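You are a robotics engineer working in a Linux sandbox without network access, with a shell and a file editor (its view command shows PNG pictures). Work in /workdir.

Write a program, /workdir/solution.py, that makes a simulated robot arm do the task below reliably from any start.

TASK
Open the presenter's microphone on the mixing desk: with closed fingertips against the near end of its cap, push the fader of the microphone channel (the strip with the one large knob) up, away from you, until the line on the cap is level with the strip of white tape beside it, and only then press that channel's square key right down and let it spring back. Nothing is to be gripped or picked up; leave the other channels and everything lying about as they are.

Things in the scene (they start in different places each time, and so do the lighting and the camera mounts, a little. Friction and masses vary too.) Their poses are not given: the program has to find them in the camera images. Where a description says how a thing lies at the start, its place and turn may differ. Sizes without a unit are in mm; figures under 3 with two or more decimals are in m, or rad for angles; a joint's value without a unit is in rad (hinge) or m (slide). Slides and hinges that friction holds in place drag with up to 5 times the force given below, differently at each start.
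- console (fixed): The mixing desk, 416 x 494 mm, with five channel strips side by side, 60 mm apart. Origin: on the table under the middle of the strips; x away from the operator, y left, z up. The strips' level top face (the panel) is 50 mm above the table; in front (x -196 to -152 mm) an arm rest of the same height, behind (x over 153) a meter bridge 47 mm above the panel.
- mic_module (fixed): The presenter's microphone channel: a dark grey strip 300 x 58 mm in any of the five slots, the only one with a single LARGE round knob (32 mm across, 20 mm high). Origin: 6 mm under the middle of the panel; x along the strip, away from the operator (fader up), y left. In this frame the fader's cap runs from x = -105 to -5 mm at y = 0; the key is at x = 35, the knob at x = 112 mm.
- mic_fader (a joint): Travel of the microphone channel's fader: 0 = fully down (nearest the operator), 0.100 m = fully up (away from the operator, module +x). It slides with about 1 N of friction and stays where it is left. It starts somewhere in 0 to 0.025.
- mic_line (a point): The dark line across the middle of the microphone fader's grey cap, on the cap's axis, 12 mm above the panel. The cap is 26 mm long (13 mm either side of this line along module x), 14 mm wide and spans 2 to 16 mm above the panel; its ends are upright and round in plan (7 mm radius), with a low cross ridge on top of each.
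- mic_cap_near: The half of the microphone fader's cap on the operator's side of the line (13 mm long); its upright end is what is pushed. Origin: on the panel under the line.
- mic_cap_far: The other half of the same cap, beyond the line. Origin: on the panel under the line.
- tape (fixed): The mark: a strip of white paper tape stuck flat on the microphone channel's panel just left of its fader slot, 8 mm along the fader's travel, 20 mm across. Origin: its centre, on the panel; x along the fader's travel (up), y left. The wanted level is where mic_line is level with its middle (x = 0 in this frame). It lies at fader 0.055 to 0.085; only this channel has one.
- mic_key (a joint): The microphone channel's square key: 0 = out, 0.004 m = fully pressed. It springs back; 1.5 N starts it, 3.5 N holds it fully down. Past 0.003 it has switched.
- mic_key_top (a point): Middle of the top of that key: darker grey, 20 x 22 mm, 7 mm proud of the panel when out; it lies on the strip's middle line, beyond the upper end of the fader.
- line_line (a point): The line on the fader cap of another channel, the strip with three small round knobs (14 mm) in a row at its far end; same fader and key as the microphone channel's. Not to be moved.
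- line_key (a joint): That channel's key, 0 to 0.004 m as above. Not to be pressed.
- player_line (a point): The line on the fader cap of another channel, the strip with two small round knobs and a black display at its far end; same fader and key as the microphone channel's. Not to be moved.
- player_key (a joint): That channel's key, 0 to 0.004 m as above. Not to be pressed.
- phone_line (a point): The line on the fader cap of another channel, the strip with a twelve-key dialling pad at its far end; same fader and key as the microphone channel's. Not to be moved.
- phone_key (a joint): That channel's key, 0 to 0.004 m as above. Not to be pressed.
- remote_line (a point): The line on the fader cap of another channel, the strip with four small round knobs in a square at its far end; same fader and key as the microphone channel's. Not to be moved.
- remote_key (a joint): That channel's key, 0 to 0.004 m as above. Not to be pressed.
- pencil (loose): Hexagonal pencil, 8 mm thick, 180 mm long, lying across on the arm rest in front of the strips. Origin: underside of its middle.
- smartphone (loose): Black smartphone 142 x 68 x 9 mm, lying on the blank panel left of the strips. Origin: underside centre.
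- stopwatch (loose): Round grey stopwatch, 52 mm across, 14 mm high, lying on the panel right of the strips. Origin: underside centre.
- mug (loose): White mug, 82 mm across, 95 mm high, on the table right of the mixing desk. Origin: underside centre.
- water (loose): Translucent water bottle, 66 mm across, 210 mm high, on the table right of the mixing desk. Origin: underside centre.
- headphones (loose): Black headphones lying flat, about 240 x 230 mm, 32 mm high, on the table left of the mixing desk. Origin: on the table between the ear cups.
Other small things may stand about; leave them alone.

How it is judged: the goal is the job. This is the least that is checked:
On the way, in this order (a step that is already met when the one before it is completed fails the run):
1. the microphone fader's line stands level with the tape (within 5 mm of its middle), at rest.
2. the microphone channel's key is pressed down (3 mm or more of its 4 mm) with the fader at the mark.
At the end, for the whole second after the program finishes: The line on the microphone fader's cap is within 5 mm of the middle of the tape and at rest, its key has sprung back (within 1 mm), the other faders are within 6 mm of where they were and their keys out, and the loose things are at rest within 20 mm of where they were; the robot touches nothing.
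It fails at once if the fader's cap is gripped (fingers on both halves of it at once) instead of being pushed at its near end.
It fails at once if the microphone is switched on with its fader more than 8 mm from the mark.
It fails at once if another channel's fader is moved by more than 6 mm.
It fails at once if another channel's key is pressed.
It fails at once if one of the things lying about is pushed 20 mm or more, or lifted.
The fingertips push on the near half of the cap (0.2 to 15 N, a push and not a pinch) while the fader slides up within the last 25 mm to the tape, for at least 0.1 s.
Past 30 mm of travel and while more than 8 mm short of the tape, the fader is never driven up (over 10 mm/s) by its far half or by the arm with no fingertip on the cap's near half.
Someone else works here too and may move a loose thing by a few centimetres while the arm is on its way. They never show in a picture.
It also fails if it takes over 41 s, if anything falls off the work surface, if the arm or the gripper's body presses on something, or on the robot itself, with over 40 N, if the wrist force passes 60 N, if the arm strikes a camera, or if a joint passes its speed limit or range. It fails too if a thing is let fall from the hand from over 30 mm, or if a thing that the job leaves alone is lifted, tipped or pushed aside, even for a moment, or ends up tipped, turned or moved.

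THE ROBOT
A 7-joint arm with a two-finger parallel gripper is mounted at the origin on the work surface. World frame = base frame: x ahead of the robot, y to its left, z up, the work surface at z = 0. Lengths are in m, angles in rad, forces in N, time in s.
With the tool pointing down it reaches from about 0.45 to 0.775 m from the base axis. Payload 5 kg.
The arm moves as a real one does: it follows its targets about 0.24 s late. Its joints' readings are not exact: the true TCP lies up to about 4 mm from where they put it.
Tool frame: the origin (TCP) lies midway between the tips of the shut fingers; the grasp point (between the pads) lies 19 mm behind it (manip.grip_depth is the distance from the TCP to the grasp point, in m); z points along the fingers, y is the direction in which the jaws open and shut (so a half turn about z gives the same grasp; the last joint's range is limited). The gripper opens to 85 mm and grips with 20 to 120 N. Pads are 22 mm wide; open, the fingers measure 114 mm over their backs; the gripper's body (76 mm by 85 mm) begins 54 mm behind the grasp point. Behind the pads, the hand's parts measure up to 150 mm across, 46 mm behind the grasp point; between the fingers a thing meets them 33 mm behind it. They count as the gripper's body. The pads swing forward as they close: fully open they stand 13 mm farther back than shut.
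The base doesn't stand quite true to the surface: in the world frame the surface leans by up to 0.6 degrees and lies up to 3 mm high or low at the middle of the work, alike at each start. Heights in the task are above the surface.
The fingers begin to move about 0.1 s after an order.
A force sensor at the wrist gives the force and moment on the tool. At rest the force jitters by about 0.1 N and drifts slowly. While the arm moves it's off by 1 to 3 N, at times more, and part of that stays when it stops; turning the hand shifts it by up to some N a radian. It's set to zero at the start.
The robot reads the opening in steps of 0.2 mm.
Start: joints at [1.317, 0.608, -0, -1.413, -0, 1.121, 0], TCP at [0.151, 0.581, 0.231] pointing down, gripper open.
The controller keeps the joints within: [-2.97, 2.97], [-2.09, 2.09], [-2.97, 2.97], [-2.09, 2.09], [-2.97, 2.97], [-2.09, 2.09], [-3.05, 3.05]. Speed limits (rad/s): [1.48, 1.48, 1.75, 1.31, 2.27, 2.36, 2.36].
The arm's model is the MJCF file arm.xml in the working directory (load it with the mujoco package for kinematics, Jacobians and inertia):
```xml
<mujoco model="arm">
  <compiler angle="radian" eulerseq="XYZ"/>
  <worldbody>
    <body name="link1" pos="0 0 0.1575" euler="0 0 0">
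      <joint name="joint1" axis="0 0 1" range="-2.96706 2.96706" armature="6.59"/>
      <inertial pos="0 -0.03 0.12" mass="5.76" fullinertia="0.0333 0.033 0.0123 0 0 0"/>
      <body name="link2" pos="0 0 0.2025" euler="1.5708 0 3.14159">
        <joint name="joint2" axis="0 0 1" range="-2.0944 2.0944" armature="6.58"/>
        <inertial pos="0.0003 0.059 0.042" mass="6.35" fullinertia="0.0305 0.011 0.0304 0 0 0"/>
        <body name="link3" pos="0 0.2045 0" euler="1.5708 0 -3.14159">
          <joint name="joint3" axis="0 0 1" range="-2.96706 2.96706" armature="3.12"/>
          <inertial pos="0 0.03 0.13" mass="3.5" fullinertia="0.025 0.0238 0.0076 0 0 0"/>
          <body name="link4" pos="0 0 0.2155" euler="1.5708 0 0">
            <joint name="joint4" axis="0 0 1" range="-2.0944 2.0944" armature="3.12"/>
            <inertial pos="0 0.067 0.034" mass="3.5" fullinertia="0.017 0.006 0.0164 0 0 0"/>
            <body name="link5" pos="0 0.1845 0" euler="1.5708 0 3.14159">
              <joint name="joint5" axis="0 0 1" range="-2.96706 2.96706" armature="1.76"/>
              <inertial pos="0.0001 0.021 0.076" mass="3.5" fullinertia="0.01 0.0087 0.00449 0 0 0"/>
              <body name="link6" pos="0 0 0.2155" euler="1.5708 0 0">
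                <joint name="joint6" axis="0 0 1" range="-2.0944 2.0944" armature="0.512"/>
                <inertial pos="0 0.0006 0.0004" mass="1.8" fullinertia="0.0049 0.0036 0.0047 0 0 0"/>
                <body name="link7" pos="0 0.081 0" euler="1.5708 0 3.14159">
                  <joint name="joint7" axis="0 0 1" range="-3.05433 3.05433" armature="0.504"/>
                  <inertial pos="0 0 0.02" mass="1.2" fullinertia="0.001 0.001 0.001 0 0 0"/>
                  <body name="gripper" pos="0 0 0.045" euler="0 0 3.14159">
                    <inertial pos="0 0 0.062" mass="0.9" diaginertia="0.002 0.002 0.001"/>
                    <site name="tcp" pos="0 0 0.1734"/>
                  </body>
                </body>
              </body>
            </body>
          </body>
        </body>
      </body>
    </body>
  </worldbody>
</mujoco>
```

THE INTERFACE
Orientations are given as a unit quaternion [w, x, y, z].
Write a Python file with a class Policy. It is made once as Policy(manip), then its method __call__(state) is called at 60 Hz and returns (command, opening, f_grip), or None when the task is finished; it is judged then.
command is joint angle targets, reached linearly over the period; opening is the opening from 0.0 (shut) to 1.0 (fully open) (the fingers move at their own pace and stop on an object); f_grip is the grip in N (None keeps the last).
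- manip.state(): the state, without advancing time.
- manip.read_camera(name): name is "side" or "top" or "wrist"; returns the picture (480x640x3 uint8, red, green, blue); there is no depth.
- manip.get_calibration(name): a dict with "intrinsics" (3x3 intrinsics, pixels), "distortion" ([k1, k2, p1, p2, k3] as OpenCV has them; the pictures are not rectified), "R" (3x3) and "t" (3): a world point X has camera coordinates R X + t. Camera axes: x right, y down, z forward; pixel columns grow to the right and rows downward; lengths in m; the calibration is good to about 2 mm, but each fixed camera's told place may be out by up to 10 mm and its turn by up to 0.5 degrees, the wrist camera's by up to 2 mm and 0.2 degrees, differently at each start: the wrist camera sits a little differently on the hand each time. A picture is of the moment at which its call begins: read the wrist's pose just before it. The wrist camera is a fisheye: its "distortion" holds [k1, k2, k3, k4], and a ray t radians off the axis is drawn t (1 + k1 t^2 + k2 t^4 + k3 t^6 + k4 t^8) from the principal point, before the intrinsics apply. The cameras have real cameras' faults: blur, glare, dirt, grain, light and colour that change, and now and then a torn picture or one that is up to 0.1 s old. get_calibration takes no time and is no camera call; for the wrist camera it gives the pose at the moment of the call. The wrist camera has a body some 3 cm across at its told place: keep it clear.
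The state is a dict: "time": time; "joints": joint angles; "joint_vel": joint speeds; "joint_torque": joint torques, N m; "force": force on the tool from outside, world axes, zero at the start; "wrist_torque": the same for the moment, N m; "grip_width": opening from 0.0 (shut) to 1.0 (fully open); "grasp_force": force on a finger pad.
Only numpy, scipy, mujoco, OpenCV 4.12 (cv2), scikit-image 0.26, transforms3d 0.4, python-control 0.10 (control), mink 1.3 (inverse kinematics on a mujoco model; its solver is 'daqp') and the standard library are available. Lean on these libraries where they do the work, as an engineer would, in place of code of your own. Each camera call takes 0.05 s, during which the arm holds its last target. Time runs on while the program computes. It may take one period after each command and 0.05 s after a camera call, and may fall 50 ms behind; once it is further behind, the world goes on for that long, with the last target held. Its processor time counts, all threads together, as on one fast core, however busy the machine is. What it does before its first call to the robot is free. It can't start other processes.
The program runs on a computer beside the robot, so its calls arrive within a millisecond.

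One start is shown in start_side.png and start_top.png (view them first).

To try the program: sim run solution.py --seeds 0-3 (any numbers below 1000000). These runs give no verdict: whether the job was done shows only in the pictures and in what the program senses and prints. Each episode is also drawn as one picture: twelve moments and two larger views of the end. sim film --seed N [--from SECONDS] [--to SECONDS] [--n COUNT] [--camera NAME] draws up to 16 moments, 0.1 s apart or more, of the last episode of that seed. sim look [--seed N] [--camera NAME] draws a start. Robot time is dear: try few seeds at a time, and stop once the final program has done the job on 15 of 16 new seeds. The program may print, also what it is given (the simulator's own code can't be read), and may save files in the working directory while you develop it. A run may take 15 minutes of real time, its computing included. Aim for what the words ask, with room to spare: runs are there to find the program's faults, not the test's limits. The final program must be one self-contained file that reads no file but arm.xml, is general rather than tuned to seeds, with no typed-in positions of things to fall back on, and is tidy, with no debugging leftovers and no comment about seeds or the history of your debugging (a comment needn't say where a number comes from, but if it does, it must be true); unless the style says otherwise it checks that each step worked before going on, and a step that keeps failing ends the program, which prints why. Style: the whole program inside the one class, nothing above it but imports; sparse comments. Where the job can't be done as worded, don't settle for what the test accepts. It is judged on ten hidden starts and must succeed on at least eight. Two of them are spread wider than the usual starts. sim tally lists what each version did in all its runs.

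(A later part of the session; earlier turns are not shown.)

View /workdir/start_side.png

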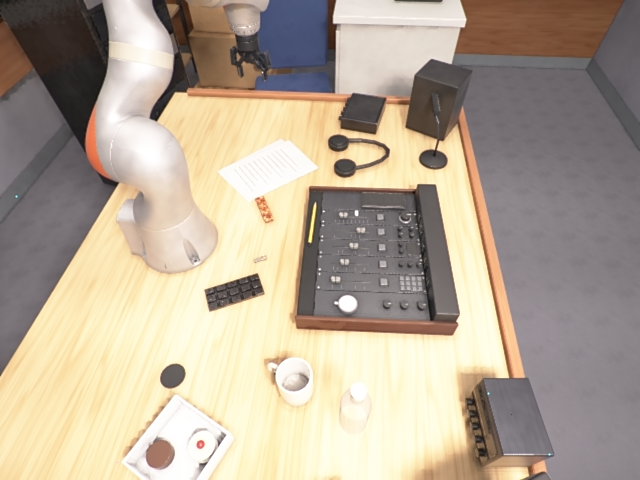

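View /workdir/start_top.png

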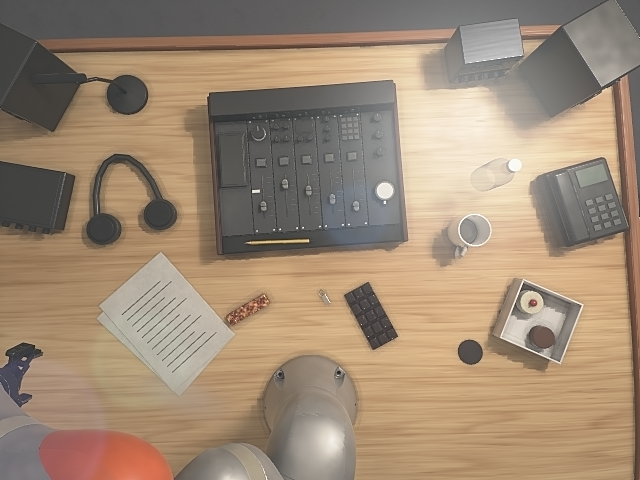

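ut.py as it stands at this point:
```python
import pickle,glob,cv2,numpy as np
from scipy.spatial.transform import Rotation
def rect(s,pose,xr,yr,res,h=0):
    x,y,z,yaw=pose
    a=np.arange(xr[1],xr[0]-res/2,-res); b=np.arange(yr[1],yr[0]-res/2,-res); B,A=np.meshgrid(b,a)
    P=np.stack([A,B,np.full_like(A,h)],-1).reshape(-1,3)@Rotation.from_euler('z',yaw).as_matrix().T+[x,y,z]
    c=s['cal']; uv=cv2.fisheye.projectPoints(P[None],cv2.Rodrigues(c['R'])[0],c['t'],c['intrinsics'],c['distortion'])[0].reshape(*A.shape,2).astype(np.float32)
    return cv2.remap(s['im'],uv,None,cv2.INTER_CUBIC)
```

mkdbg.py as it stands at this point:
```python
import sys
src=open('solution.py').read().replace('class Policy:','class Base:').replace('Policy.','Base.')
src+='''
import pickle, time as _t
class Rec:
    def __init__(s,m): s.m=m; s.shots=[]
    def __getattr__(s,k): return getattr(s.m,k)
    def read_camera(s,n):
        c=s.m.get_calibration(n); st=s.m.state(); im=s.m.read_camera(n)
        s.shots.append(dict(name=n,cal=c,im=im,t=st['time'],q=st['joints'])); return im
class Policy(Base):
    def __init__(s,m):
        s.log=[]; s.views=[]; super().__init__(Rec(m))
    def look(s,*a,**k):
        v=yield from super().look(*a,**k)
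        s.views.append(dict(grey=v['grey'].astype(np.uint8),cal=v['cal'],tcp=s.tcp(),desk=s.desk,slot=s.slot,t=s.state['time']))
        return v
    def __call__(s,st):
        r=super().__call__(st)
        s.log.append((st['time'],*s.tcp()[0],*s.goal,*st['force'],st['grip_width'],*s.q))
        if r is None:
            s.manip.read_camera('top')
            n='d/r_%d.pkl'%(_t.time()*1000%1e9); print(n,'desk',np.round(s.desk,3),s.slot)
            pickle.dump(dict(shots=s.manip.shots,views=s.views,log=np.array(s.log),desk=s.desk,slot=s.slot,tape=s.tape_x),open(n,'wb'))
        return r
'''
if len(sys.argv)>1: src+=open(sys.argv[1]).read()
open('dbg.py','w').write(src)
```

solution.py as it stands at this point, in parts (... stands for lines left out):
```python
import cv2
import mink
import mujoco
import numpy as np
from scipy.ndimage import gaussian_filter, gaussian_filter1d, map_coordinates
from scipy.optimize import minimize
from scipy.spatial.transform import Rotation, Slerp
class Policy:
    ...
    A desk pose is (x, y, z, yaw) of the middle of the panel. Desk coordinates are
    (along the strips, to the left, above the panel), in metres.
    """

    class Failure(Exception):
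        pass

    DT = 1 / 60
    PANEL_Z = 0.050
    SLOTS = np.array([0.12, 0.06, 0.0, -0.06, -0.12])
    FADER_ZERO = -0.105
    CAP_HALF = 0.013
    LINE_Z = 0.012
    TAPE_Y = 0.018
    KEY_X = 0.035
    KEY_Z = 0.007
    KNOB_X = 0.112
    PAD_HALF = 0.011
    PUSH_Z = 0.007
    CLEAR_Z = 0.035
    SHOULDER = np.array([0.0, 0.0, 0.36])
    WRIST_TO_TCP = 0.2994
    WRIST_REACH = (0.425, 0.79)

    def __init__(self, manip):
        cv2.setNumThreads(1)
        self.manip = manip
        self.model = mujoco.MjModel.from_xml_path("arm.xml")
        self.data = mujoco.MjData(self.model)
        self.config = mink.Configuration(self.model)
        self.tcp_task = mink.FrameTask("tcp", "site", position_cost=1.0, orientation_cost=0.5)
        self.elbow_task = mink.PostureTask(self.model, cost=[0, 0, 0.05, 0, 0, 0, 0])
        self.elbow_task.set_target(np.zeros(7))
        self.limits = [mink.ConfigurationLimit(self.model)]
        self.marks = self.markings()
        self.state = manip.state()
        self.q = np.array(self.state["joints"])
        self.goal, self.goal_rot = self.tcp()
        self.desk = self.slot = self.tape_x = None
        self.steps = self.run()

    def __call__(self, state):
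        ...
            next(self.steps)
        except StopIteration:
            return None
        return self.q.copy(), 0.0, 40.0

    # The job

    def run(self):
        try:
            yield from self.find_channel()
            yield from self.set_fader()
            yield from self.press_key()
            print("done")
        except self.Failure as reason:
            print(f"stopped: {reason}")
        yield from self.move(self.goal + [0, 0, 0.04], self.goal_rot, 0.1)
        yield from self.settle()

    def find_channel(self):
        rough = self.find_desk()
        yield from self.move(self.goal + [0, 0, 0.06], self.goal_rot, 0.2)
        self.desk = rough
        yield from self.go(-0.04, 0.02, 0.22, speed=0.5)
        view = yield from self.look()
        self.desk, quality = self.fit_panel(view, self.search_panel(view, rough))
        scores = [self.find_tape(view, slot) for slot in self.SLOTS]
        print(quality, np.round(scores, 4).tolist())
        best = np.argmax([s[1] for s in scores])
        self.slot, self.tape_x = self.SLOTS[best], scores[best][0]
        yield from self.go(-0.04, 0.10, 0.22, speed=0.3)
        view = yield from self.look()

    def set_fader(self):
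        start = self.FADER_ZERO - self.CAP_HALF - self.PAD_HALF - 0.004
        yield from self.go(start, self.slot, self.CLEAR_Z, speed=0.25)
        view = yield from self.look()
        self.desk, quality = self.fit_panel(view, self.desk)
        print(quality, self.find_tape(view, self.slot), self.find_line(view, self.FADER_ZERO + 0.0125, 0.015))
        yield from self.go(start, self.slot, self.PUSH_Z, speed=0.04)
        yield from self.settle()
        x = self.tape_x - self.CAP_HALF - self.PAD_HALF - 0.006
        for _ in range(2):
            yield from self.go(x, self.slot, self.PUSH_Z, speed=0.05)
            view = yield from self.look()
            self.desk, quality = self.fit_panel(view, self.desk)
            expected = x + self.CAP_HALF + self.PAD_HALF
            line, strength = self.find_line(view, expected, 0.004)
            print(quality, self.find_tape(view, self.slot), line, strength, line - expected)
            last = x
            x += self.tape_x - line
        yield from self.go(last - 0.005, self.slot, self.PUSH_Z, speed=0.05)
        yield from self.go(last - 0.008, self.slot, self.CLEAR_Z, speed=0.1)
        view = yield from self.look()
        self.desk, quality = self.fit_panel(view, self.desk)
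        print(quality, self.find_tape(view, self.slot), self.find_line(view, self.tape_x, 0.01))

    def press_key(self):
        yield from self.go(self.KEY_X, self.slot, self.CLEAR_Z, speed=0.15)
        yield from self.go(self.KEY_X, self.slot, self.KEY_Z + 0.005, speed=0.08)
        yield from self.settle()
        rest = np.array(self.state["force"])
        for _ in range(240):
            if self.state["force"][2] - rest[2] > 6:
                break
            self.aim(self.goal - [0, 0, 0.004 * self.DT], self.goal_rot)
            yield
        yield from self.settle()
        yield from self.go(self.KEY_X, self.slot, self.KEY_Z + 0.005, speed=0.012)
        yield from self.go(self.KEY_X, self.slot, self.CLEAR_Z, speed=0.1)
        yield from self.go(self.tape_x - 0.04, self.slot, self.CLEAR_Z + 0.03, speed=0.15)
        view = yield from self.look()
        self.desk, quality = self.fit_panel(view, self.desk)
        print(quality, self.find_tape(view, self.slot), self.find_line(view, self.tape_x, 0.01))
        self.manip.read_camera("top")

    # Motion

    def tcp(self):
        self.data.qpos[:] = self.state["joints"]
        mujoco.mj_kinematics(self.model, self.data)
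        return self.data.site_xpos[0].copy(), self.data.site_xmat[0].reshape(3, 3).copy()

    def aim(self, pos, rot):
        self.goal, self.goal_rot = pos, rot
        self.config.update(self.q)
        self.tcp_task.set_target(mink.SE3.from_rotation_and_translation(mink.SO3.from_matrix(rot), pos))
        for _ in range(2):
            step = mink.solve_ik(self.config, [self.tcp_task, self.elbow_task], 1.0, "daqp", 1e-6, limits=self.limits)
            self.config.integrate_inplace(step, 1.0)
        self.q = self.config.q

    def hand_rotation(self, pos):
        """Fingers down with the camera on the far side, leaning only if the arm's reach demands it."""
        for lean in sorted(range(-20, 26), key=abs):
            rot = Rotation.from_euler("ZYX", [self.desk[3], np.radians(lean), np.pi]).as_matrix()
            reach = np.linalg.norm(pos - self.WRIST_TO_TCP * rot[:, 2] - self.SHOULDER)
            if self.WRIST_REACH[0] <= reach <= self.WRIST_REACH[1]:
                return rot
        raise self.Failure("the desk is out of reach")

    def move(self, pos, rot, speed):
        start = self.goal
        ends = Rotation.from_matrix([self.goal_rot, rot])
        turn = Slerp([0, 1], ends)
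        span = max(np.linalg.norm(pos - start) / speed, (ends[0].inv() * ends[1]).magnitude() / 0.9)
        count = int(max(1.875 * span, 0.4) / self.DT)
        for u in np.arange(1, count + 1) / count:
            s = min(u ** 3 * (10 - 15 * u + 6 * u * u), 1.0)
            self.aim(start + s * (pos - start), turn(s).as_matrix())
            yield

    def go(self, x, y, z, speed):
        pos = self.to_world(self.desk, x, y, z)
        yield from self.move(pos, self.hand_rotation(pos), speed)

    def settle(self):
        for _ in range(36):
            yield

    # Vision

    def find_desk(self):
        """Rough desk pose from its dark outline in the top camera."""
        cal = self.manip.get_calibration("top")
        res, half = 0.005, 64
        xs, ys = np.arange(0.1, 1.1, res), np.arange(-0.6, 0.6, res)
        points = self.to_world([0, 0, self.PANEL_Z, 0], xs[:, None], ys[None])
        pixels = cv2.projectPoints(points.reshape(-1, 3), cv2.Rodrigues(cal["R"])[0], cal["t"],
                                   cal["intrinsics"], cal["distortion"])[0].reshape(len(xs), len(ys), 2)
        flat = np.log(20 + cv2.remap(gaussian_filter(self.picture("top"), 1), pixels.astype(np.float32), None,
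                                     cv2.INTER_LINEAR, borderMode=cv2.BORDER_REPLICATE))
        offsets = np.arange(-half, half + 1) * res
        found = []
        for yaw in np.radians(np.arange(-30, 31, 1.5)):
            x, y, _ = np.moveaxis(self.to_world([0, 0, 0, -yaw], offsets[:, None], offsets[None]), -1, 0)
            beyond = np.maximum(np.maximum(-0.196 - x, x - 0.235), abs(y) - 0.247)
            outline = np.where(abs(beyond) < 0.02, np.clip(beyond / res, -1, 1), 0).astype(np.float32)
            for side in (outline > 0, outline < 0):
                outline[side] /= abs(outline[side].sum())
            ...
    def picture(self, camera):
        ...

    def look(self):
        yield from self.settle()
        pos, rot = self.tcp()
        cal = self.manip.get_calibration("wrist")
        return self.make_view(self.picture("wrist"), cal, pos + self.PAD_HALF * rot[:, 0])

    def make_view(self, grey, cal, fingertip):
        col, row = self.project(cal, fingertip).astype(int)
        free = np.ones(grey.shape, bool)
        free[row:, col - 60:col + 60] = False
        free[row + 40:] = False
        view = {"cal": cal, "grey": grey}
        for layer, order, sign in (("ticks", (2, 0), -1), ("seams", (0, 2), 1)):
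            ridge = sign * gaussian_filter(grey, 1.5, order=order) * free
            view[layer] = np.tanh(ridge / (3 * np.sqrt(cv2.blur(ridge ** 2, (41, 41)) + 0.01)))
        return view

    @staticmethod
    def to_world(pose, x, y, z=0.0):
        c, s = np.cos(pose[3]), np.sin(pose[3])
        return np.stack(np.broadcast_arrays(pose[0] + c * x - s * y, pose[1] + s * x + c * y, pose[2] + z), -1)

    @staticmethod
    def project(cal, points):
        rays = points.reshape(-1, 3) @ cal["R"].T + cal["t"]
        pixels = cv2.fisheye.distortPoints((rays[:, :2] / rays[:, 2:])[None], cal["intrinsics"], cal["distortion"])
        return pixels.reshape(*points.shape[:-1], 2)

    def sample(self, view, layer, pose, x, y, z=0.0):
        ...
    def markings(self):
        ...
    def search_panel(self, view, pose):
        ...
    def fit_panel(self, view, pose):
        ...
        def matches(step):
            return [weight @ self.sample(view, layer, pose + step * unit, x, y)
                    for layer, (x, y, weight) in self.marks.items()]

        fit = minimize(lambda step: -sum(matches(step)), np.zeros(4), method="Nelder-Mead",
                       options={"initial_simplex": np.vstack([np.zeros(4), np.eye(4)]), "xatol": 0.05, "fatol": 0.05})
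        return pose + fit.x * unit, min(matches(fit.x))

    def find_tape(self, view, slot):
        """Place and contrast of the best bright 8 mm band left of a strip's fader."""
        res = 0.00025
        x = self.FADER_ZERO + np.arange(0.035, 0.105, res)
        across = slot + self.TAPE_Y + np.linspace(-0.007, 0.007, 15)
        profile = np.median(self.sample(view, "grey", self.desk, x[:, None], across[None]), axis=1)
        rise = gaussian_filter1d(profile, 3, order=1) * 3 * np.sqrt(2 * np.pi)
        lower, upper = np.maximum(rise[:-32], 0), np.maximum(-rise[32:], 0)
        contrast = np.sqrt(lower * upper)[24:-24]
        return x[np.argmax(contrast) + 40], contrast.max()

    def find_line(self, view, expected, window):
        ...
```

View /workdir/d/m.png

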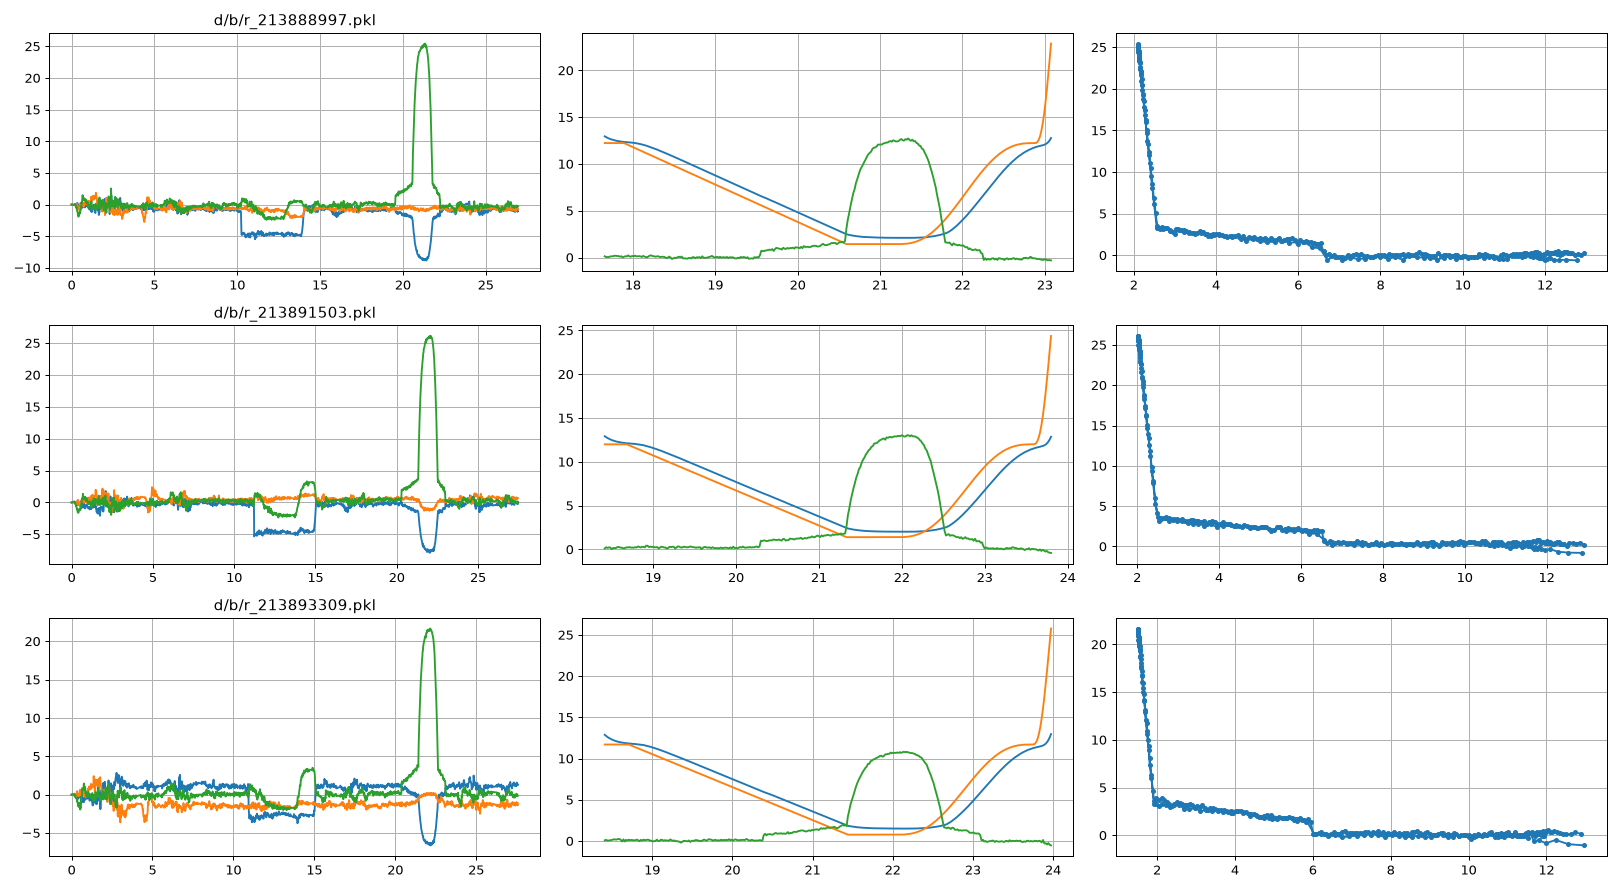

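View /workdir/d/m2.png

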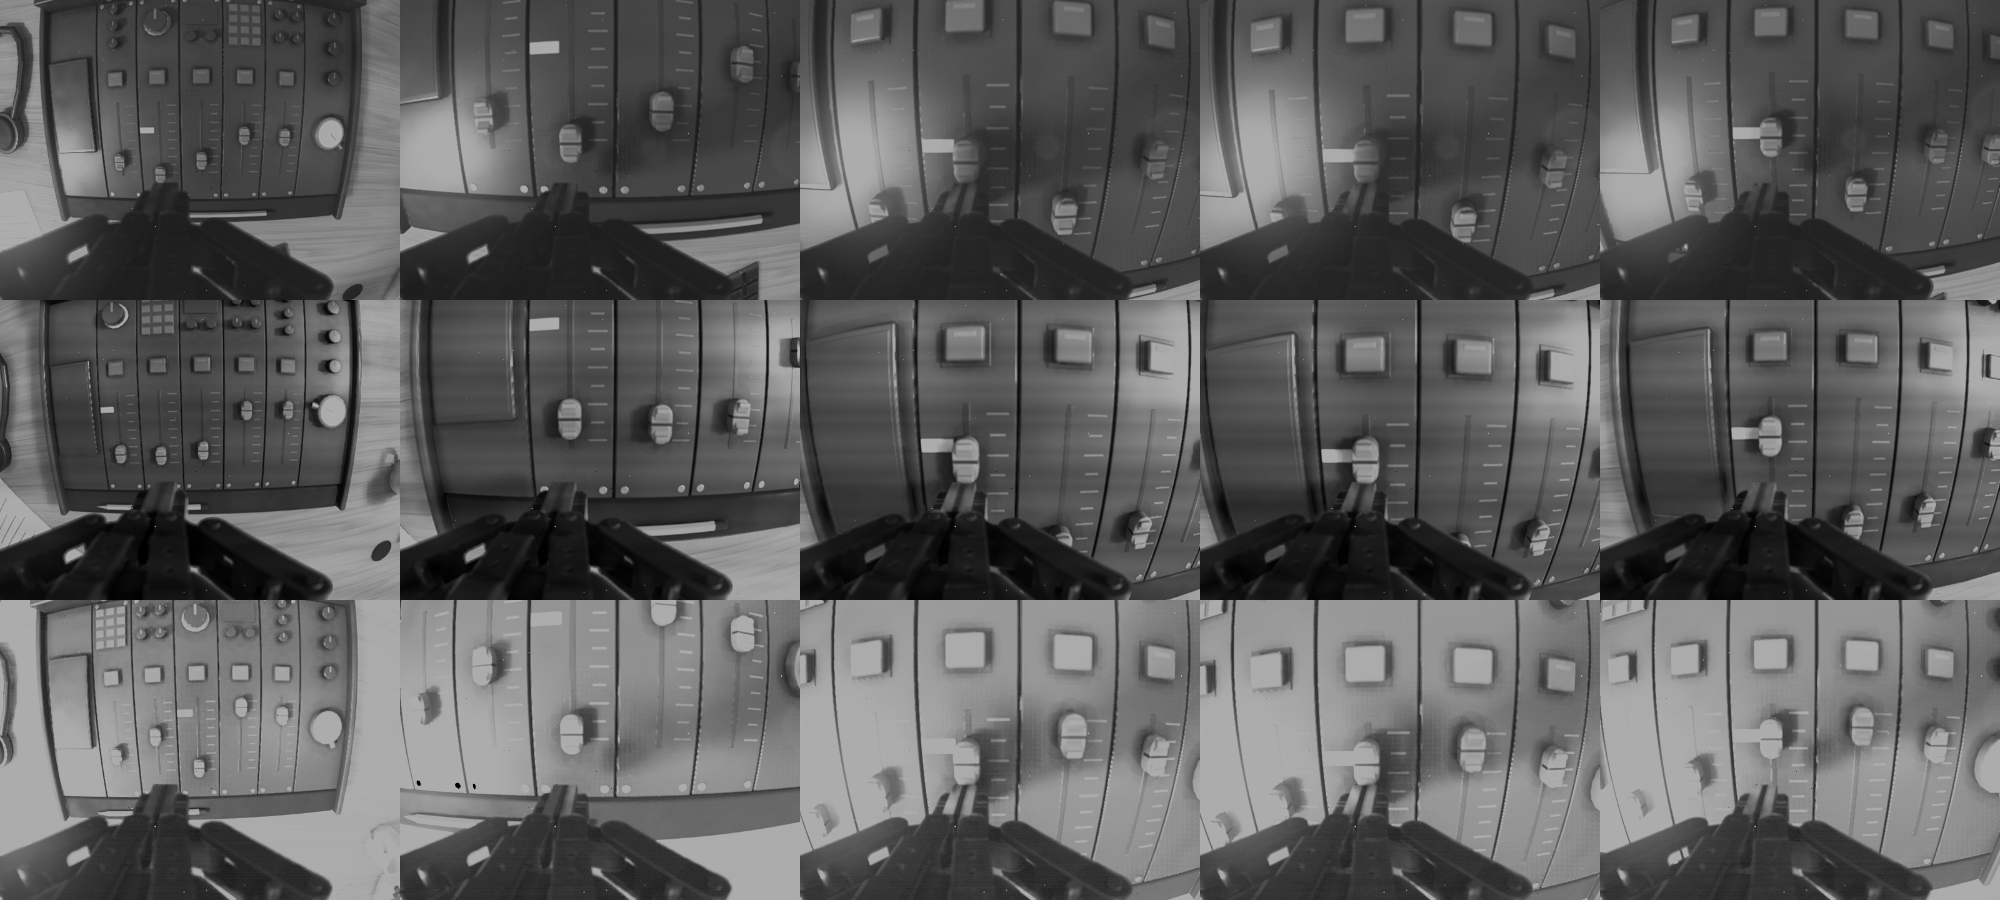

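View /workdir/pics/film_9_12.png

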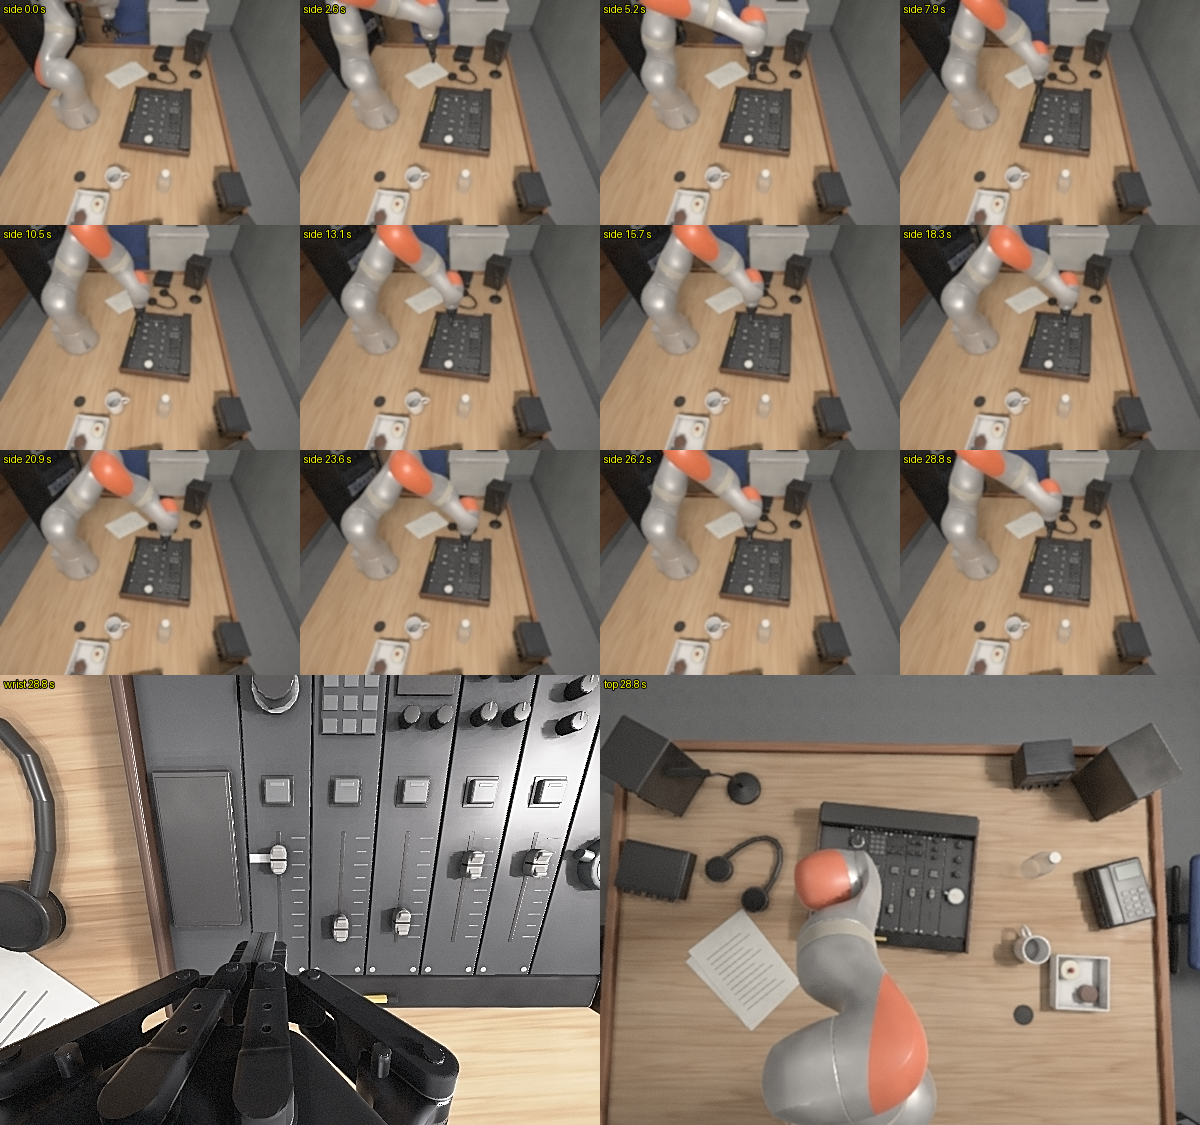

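```bash
cd /workdir; cat > t2.py <<'E'
from ut import *
import sys
from solution import Policy
from scipy.ndimage import gaussian_filter1d
np.set_printoptions(precision=2,suppress=True,linewidth=200)
class M:
    def state(s): return {'joints':np.zeros(7)}
P=Policy(M()); rows=[]
def knob(v,pose,slot,r0,z):
    a=np.linspace(0,2*np.pi,48,endpoint=False)[:,None]; r=r0+np.array([-.0012,.0012])
    g=P.sample(v,'grey',pose,P.KNOB_X+r*np.cos(a),slot+r*np.sin(a),z)
    return np.median(g[:,0]-g[:,1])
for f in sorted(glob.glob('d/b/*.pkl')):
    d=pickle.load(open(f,'rb'))
    for w in d['views'][:2]:
        p,R=w['tcp']; v=P.make_view(w['grey'].astype(np.float32),w['cal'],p+.011*R[:,0]); pose,q=P.fit_panel(v,d['desk'])
        print(d['slot'])
        for r0,z in [(.016,.02),(.018,.002),(.019,.002),(.020,.002),(.021,.002)]: print('  ',r0,np.array([knob(v,pose,s,r0,z) for s in P.SLOTS]))
        rows.append(rect(dict(cal=w['cal'],im=w['grey']),pose,(.082,.142),(-.15,.15),.00025))
cv2.imwrite('d/m.png',np.vstack(rows))
E
python t2.py
```

View /workdir/d/m.png

```text
0.06
   0.016 [-0.63 -5.18  0.49  0.16  0.71]
   0.018 [-0.18 14.82  0.22 -0.24 -0.35]
   0.019 [-0.11 24.56 -0.48 -0.12 -1.13]
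   0.02 [-0.1   7.87 -0.17 -0.28 -0.74]
   0.021 [-0.25 -3.09  0.17 -0.31 -0.58]
0.06
   0.016 [ -1.11 -11.59   0.48  -0.16   1.44]
   0.018 [ 0.2  16.01  0.16 -0.42  0.17]
   0.019 [-0.06 24.7   0.06 -0.47 -0.08]
   0.02 [-0.52 10.57 -0.23  0.42 -0.91]
   0.021 [-0.6  -3.07  0.13  0.43 -0.64]
0.12
   0.016 [ 3.34  0.    0.    0.   -0.46]
   0.018 [79.59  0.83  0.    0.    0.56]
   0.019 [48.36  1.11 -0.12  0.08  0.3 ]
   0.02 [ 8.36  0.05  0.    0.   -0.47]
   0.021 [-3.03  0.33  0.    0.   -0.39]
0.12
   0.016 [-32.61   1.14   0.78   0.65   2.18]
   0.018 [54.    0.4   0.02  1.57 -0.13]
   0.019 [36.72  0.2   0.25  0.02 -1.58]
   0.02 [12.48  0.55  0.39 -0.71 -0.4 ]
   0.021 [-5.06  0.82  1.01 -0.6  -1.36]
0.0
   0.016 [-0.28  1.74 -8.06 -0.3  -0.94]
   0.018 [-0.18 -1.73 26.16 -0.77 -0.17]
   0.019 [-0.13 -0.85 61.22  0.07 -0.16]
   0.02 [-0.15  0.2  23.18 -0.56 -1.35]
   0.021 [ 0.46 -1.11 -6.69  0.09 -2.14]
0.0
   0.016 [  0.55   0.35 -15.29  -0.14   2.09]
   0.018 [-0.2  -1.02 38.02  0.37 -0.81]
   0.019 [-0.21 -1.71 54.53  0.15 -0.35]
   0.02 [ 0.21 -1.6  14.66 -0.1  -0.11]
   0.021 [ 1.11 -0.42 -6.64 -0.47 -0.88]
```

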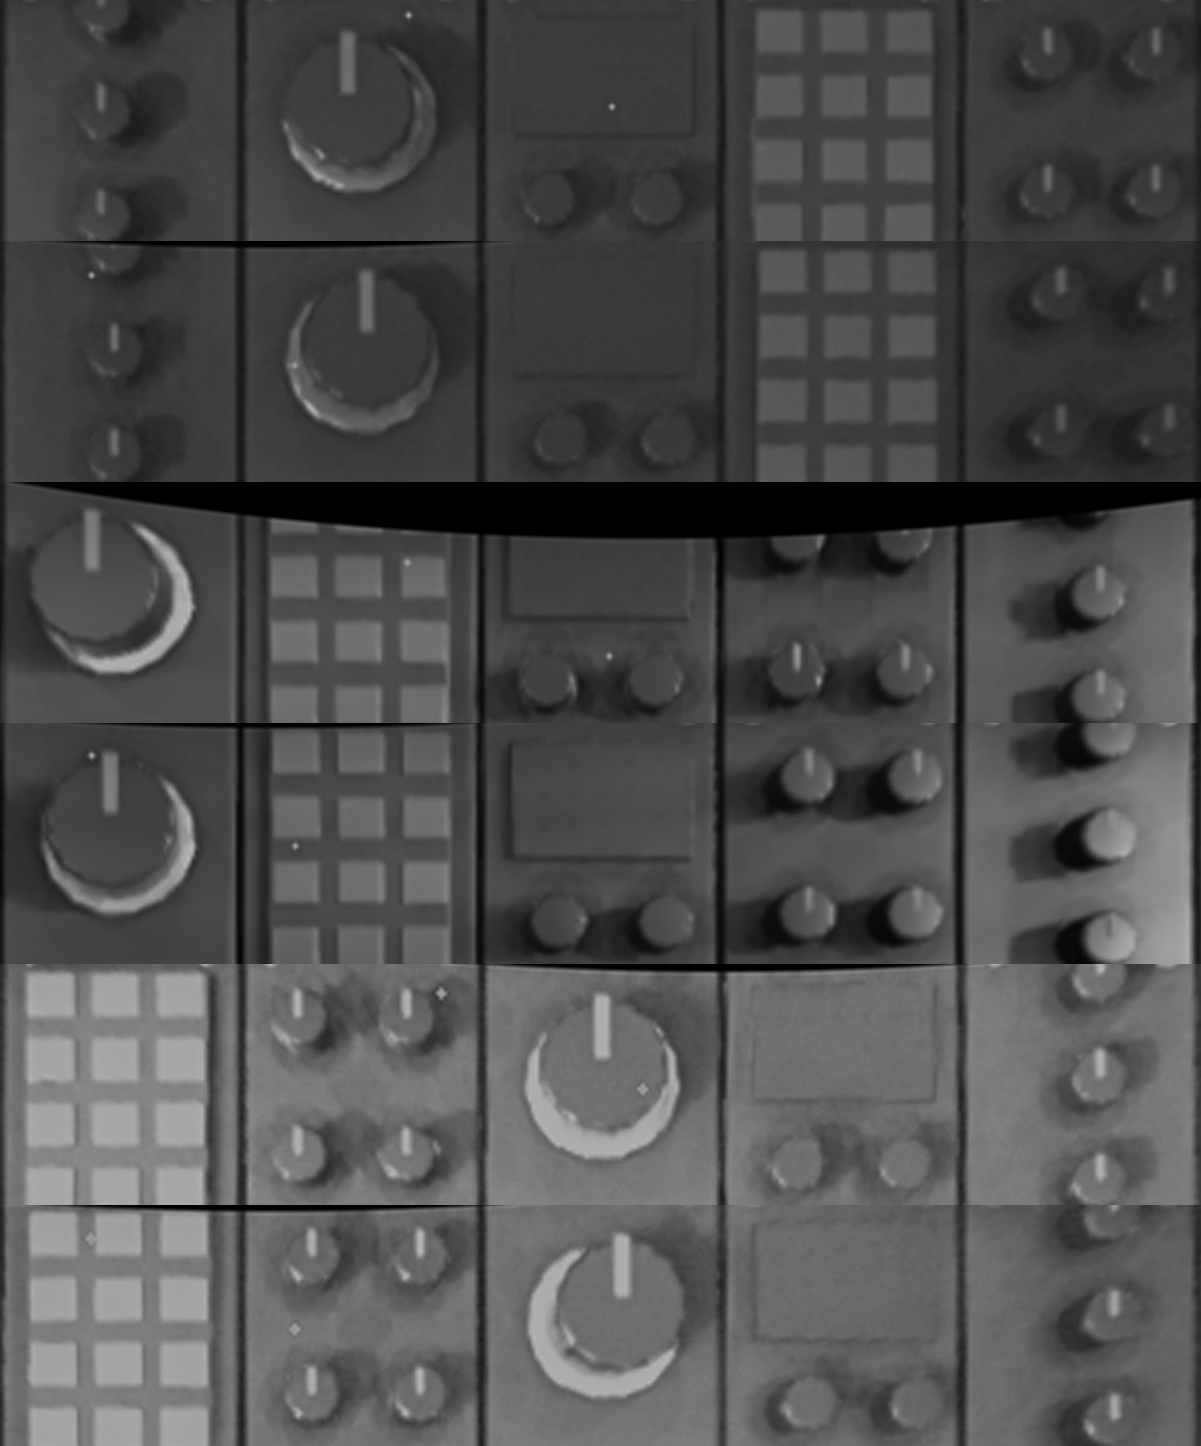

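```bash
cd /workdir; python - <<'E'
s=open('solution.py').read()
a=s.index('    # The job'); b=s.index('    # Motion')
s=s[:a]+'''    # The job

    def run(self):
        try:
            yield from self.find_channel()
            yield from self.set_fader()
            yield from self.press_key()
            line = yield from self.inspect_line(self.tape_x, 0.008)
            self.check_level(line)
            print(f"done: the line is {1000 * (line - self.tape_x):+.1f} mm from the middle of the tape")
        except self.Failure as reason:
            print(f"stopped: {reason}")
        yield from self.move(self.goal + [0, 0, 0.04], self.goal_rot, 0.1)
        yield from self.wait(self.SETTLE)

    def find_channel(self):
        rough = self.find_desk()
        yield from self.move(self.goal + [0, 0, 0.06], self.goal_rot, 0.2)
        for y in (0.02, 0.13, -0.09):
            self.desk = rough
            yield from self.go(-0.035, y, 0.22, speed=0.38)
            view = yield from self.look()
            self.desk, match = self.fit_panel(view, self.search_panel(view, rough))
            self.slot = self.find_knob(view) if match > self.MIN_MATCH else None
            if self.slot is not None:
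                break
        else:
            raise self.Failure("cannot find the strip with the large knob")
        self.tape_x = self.find_tape(view)
        if self.tape_x is None:
            self.tape_x = yield from self.inspect(self.FADER_ZERO + 0.05, self.find_tape, "the tape")

    def set_fader(self):
        line = yield from self.inspect_line(self.FADER_ZERO + 0.0125, 0.018)
        if self.state["grip_width"] > 0.05:
            raise self.Failure("the fingers did not shut")
        for _ in range(3):
            line = yield from self.push_cap(line)
            line = yield from self.inspect_line(line, 0.008)
            if line > self.tape_x - 0.002:
                break
        self.check_level(line)

    def check_level(self, line):
        if abs(line - self.tape_x) > 0.0035:
            raise self.Failure(f"the fader's line is {1000 * (line - self.tape_x):+.1f} mm from the tape")

    def push_cap(self, line):
        """Lands behind the cap, pushes it to the tape and lifts off; returns where its line should now be."""
        x = line - self.standoff - 0.006
        yield from self.go(x, self.slot, self.CLEAR_Z, speed=0.15)
        yield from self.go(x, self.slot, self.CAP_Z + 0.004, speed=0.06)
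        free = yield from self.go(x, self.slot, self.PUSH_Z, speed=0.014, limit=8.0)
        # The cap cannot be pulled back, so stop short first and measure how far its line leads the fingers.
        for target in (self.tape_x - 0.006, self.tape_x):
            if free and line < target - 0.001:
                free = yield from self.go(target - self.standoff, self.slot, self.PUSH_Z, speed=0.05, limit=14.0)
                view = yield from self.look_and_fit()
                x = self.to_desk(self.tcp()[0])[0]
                seen = self.find_line(view, x + self.standoff, 0.005)
                if seen is not None:
                    self.standoff = seen - x
                line = max(line, x + self.standoff)
        if free:
            x -= 0.004
            yield from self.go(x, self.slot, self.PUSH_Z, speed=0.02)
        yield from self.go(x, self.slot, self.CLEAR_Z, speed=0.08)
        return line

    def press_key(self):
        for _ in range(2):
            yield from self.go(self.KEY_X, self.slot, self.CLEAR_Z, speed=0.15)
            yield from self.go(self.KEY_X, self.slot, self.KEY_Z + 0.005, speed=0.06)
            yield from self.wait(self.SETTLE)
            down, up = yield from self.stroke_key()
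            yield from self.go(self.KEY_X, self.slot, self.CLEAR_Z, speed=0.08)
            bottom, peak = down[-1]
            # A full press is a spring's resistance over the whole travel, then a hard stop.
            if peak > self.KEY_STOP_FORCE and 0.7 < self.spring_force(down, bottom) < 4.5:
                if self.spring_force(up, bottom) < 0.7:
                    raise self.Failure("the key did not spring back")
                print(f"key pressed to its stop ({max(up[:, 1]):.0f} N at most) and released")
                return
        raise self.Failure("the key would not go right down")

    def stroke_key(self):
        """Presses until the key bottoms out and lets it rise; returns (height, force) records of both ways."""
        top, down, up = self.goal[2], [], []
        rest = []
        for _ in self.wait(0.15):
            rest.append(self.state["force"][2])
            yield
        force = 0.0
        while force <= self.KEY_STOP_FORCE and self.goal[2] > self.desk[2] - 0.002:
            speed = 0.004 if force < 1.0 else 0.002
            self.aim(self.goal - [0, 0, speed * self.DT], self.goal_rot)
            yield
            force = self.state["force"][2] - np.mean(rest)
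            down.append((self.tcp()[0][2], force))
        # The arm lags its target: drop the lead at once, dwell, then rise.
        heights = [down[-1][0]] * 18 + list(np.arange(down[-1][0], top, 0.008 * self.DT)) + [top] * 15
        for z in heights:
            self.aim(np.append(self.goal[:2], z), self.goal_rot)
            yield
            up.append((self.tcp()[0][2], self.state["force"][2] - np.mean(rest)))
        return np.array(down), np.array(up)

    @staticmethod
    def spring_force(record, bottom):
        """Force with the fingertips about 3 mm above where they stopped."""
        near = abs(record[:, 0] - bottom - 0.003) < 0.0006
        return np.median(record[near, 1]) if near.any() else 0.0

    def inspect(self, x, measure, what):
        """Measures something near x on the strip, from other sides if glare or dirt hides it."""
        inward = -0.08 if self.slot > 0 else 0.08
        for back, aside, z in ((0.04, 0, self.CLEAR_Z), (0.04, inward, 0.06), (0.075, 0, 0.06), (0.0, 0, 0.11)):
            yield from self.go(x - back, self.slot + aside, z, speed=0.25)
            found = measure((yield from self.look_and_fit()))
            if found is not None:
                return found
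        raise self.Failure(f"cannot see {what}")

    def inspect_line(self, x, window):
        return (yield from self.inspect(x, lambda view: self.find_line(view, x, window), "the line on the cap"))

'''+s[b:]
a=s.index('    def move(self'); b=s.index('    # Vision')
s=s[:a]+'''    def move(self, pos, rot, speed, limit=None):
        """Straight minimum-jerk move; with a force limit, stops there and returns False."""
        start, rest = self.goal, np.array(self.state["force"])
        ends = Rotation.from_matrix([self.goal_rot, rot])
        turn = Slerp([0, 1], ends)
        span = max(np.linalg.norm(pos - start) / speed, (ends[0].inv() * ends[1]).magnitude() / 0.8)
        count = int(max(1.875 * span, 0.4) / self.DT) if span > 1e-3 else 1
        for tick in range(1, count + (16 if limit else 1)):
            u = min(tick / count, 1.0)
            s = min(u ** 3 * (10 - 15 * u + 6 * u * u), 1.0)
            self.aim(start + s * (pos - start), turn(s).as_matrix())
            yield
            if limit and np.linalg.norm(self.state["force"] - rest) > limit:
                print("the fingers met more resistance than expected")
                yield from self.halt()
                return False
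        return True

    def halt(self):
        """Draws the target back to where the arm is."""
        yield from self.move(*self.tcp(), speed=0.2)

    def go(self, x, y, z, speed, limit=None):
        """Moves to desk coordinates; z is the height of the fingertips' lowest edge."""
        pos = self.to_world(self.desk, x, y, z)
        rot = self.hand_rotation(pos)
        return (yield from self.move(pos + [0, 0, self.PAD_HALF * abs(rot[2, 0])], rot, speed, limit))

    def wait(self, seconds):
        for _ in range(round(seconds / self.DT)):
            yield

'''+s[b:]
s=s.replace('''                yield from self.halt()
''','''                self.aim(*self.tcp())
''').replace('''    def halt(self):
        """Draws the target back to where the arm is."""
        yield from self.move(*self.tcp(), speed=0.2)

''','')
s=s.replace("range(-20, 26)","range(-20, 36)")
s=s.replace('''        yield from self.settle()
        pos, rot = self.tcp()''','''        yield from self.wait(self.SETTLE)
        pos, rot = self.tcp()''')
s=s.replace('''    def make_view(''','''    def look_and_fit(self):
        view = yield from self.look()
        pose, match = self.fit_panel(view, self.desk)
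        if match > self.MIN_MATCH and np.linalg.norm(pose[:3] - self.desk[:3]) < 0.005:
            self.desk = pose
        return view

    def make_view(''')
s=s.replace('''    @staticmethod
    def project(''','''    def to_desk(self, point):
        return Rotation.from_euler("z", -self.desk[3]).apply(point - self.desk[:3])

    @staticmethod
    def project(''')
a=s.index('    def find_tape(')
s=s[:a]+'''    def find_knob(self, view):
        """The slot whose knob has the large bright skirt, or None."""
        angle = np.linspace(0.5 * np.pi, 1.5 * np.pi, 30)[:, None]
        radius = np.array([0.0172, 0.0202])
        contrast = []
        for slot in self.SLOTS:
            grey = self.sample(view, "grey", self.desk, self.KNOB_X + radius * np.cos(angle),
                               slot + radius * np.sin(angle), 0.002)
            contrast.append(np.median(grey[:, 0] - grey[:, 1]))
        second, best = np.sort(contrast)[-2:]
        return self.SLOTS[np.argmax(contrast)] if best > max(6.0, 2.5 * second) else None

    def find_tape(self, view):
        """Middle of the bright 8 mm band left of the fader, or None."""
        res, width = 0.00025, 32
        x = self.FADER_ZERO + np.arange(0.044, 0.096, res)
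        across = self.slot + self.TAPE_Y + np.linspace(-0.007, 0.007, 15)
        profile = np.median(self.sample(view, "grey", self.desk, x[:, None], across[None]), axis=1)
        rise = gaussian_filter1d(profile, 3, order=1) * 3 * np.sqrt(2 * np.pi)
        edges = np.maximum([rise[:-width], -rise[width:]], 0)
        best = np.argmax(edges.prod(axis=0))
        return x[best + width // 2] if edges[:, best].min() > 5.0 else None

    def find_line(self, view, expected, window):
        """Place of the dark line across the cap, or None."""
        res, flank = 0.0002, 8
        x = expected + np.arange(-window - flank * res, window + flank * res, res)
        across = self.slot + np.linspace(-0.005, 0.005, 21)
        grey = self.sample(view, "grey", self.desk, x[:, None], across[None], self.LINE_Z)
        profile = gaussian_filter1d(np.median(grey, axis=1), 1.5)
        depth = np.minimum(profile[:-2 * flank], profile[2 * flank:]) - profile[flank:-flank]
        best = np.argmax(depth)
        rival = depth[abs(np.arange(len(depth)) - best) > flank].max()
        return x[best + flank] if depth[best] > max(8.0, 1.5 * rival) else None
'''
s=s.replace('''    DT = 1 / 60
''','''    DT = 1 / 60
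    SETTLE = 0.55
''').replace('''    LINE_Z''','''    CAP_Z = 0.016
    LINE_Z''',1).replace('''    KNOB_X =''','''    KEY_STOP_FORCE = 6.5
    KNOB_X =''').replace('''    SHOULDER =''','''    MIN_MATCH = 25.0
    SHOULDER =''').replace('''        self.steps = self.run()''','''        self.standoff = self.PAD_HALF + self.CAP_HALF
        self.steps = self.run()''')
open('solution.py','w').write(s)
E
cat > extra.py <<'E'
    def find_line(s,view,e,w):
        r=super().find_line(view,e,w)
        x=e+np.arange(-w-.0016,w+.0016,.0002); g=s.sample(view,'grey',s.desk,x[:,None],(s.slot+np.linspace(-.005,.005,21))[None],s.LINE_Z)
        p=gaussian_filter1d(np.median(g,1),1.5); d=np.minimum(p[:-16],p[16:])-p[8:-8]; b=d.argmax()
        t=s.find_tape(view)
        print('t%.1f line'%s.state['time'],r and round(r*1000,1),'exp %.1f depth %.0f rival %.0f'%(e*1000,d[b],d[abs(np.arange(len(d))-b)>8].max()),'tape',t and round(t*1000,1),round(s.tape_x*1000,1),'match %.0f'%s.m_)
        return r
    def fit_panel(s,v,p):
        r=super().fit_panel(v,p); s.m_=r[1]; return r
    def find_knob(s,view):
        a=np.linspace(.5*np.pi,1.5*np.pi,30)[:,None]; r=np.array([.0172,.0202])
        print('match %.0f knob'%s.m_,[round(float(np.median(s.sample(view,'grey',s.desk,s.KNOB_X+r*np.cos(a),k+r*np.sin(a),.002)@[1,-1]))) for k in s.SLOTS])
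        return super().find_knob(view)
E
python mkdbg.py extra.py; sim run dbg.py --seeds 3,7,11,18,19,23
```

```text
seed 3: ran (28.72 s, 0.09 s of it while the program computed)
  peaks (forces smoothed over 0.04 s; joint_speed as a share of its limit): {'wrist_N': 8.44, 'joint_speed': 0.55}
  printed:
    match 108 knob [45, 0, -2, 0, -1]
    t6.8 line -88.7 exp -92.5 depth 57 rival 8 tape -49.0 -49.2 match 62
    t12.1 line -55.8 exp -55.2 depth 71 rival 3 tape -49.2 -49.2 match 55
    t13.4 line -49.4 exp -49.4 depth 70 rival 4 tape -49.2 -49.2 match 49
    t15.6 line -49.0 exp -49.4 depth 61 rival 7 tape -49.0 -49.2 match 69
    key pressed to its stop (9 N at most) and released
    t25.9 line -49.2 exp -49.2 depth 66 rival 5 tape -49.2 -49.2 match 70
    done: the line is +0.0 mm from the middle of the tape
    d/r_214147650.pkl desk [0.523 0.054 0.049 0.026] 0.12
seed 7: ran (30.27 s, 0.07 s of it while the program computed)
  peaks (forces smoothed over 0.04 s; joint_speed as a share of its limit): {'wrist_N': 7.99, 'joint_speed': 0.63}
  printed:
    match 111 knob [-1, -1, -1, -1, 26]
    t7.6 line -92.5 exp -92.5 depth 58 rival 19 tape -36.0 -36.0 match 53
    t13.5 line -43.0 exp -42.4 depth 61 rival 5 tape -36.0 -36.0 match 43
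    t14.8 line -36.3 exp -36.3 depth 58 rival 5 tape -36.2 -36.0 match 43
    t17.0 line -36.1 exp -36.3 depth 59 rival 7 tape -36.0 -36.0 match 58
    key pressed to its stop (8 N at most) and released
    t27.5 line -36.0 exp -36.0 depth 55 rival 4 tape -36.0 -36.0 match 59
    done: the line is +0.0 mm from the middle of the tape
    d/r_214151332.pkl desk [ 0.658 -0.029  0.048 -0.071] -0.12
seed 11: ran (29.33 s, 0.08 s of it while the program computed)
  peaks (forces smoothed over 0.04 s; joint_speed as a share of its limit): {'wrist_N': 8.07, 'joint_speed': 0.59}
  printed:
    match 105 knob [-1, 63, -3, -1, -1]
    t7.4 line -93.1 exp -92.5 depth 55 rival 18 tape -42.7 -42.7 match 78
    t13.1 line -50.4 exp -48.6 depth 48 rival 1 tape -43.0 -42.7 match 67
    t14.4 line -42.7 exp -42.9 depth 52 rival 2 tape -43.0 -42.7 match 62
    t16.6 line -42.5 exp -42.7 depth 68 rival 22 tape -42.7 -42.7 match 88
    key pressed to its stop (8 N at most) and released
    t26.6 line -42.5 exp -42.7 depth 68 rival 23 tape -43.0 -42.7 match 88
    done: the line is +0.2 mm from the middle of the tape
    d/r_214150209.pkl desk [ 0.623 -0.081  0.047 -0.13 ] 0.06
seed 18: ran (31.13 s, 0.08 s of it while the program computed)
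  peaks (forces smoothed over 0.04 s; joint_speed as a share of its limit): {'wrist_N': 8.13, 'joint_speed': 0.62}
  printed:
    match 108 knob [0, 0, -1, -2, 69]
    t7.8 line -92.1 exp -92.5 depth 26 rival 7 tape -43.2 -43.2 match 46
    t13.4 line -50.6 exp -49.8 depth 25 rival 5 tape -43.2 -43.2 match 37
    t14.7 line -44.5 exp -43.5 depth 29 rival 4 tape -43.2 -43.2 match 38
    t16.9 line -44.5 exp -44.5 depth 22 rival 9 tape -43.2 -43.2 match 54
    key pressed to its stop (8 N at most) and released
    t28.3 line -44.6 exp -43.2 depth 21 rival 6 tape -43.2 -43.2 match 53
    done: the line is -1.4 mm from the middle of the tape
    d/r_214150660.pkl desk [ 0.644 -0.078  0.05  -0.069] -0.12
seed 19: ran (29.01 s, 0.09 s of it while the program computed)
  peaks (forces smoothed over 0.04 s; joint_speed as a share of its limit): {'wrist_N': 8.34, 'joint_speed': 0.5}
  printed:
    match 100 knob [0, 1, 70, -1, 1]
    t6.9 line -87.9 exp -92.5 depth 61 rival 17 tape -45.0 -45.0 match 80
    t12.3 line -51.7 exp -50.9 depth 57 rival 1 tape -45.0 -45.0 match 66
    t13.7 line -45.1 exp -45.1 depth 62 rival 3 tape -45.2 -45.0 match 68
    t15.8 line -44.9 exp -45.1 depth 53 rival 16 tape -45.0 -45.0 match 87
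    key pressed to its stop (8 N at most) and released
    t26.2 line -44.8 exp -45.0 depth 55 rival 13 tape -45.0 -45.0 match 88
    done: the line is +0.2 mm from the middle of the tape
    d/r_214190234.pkl desk [ 0.55   0.063  0.049 -0.1  ] 0.0
seed 23: ran (29.97 s, 0.08 s of it while the program computed)
  peaks (forces smoothed over 0.04 s; joint_speed as a share of its limit): {'wrist_N': 9.01, 'joint_speed': 0.5}
  printed:
    match 112 knob [-1, -1, -1, 68, 1]
    t7.0 line -89.3 exp -92.5 depth 78 rival 14 tape -31.2 -31.2 match 59
    t12.9 line -39.0 exp -37.4 depth 70 rival 2 tape -31.2 -31.2 match 52
    t14.3 line -31.1 exp -31.7 depth 68 rival 2 tape -31.2 -31.2 match 51
    t16.5 line -30.9 exp -31.1 depth 75 rival 2 tape -31.2 -31.2 match 70
    key pressed to its stop (9 N at most) and released
    t27.2 line -31.0 exp -31.2 depth 73 rival 2 tape -31.2 -31.2 match 70
    done: the line is +0.2 mm from the middle of the tape
    d/r_214191757.pkl desk [ 0.546  0.046  0.05  -0.104] -0.06
seed 3 drawn, picture: /workdir/pics/film_15_3.png
seed 7 drawn, picture: /workdir/pics/film_15_7.png
seed 11 drawn, picture: /workdir/pics/film_15_11.png
seed 18 drawn, picture: /workdir/pics/film_15_18.png
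seed 19 drawn, picture: /workdir/pics/film_15_19.png
seed 23 drawn, picture: /workdir/pics/film_15_23.png
6 run
```

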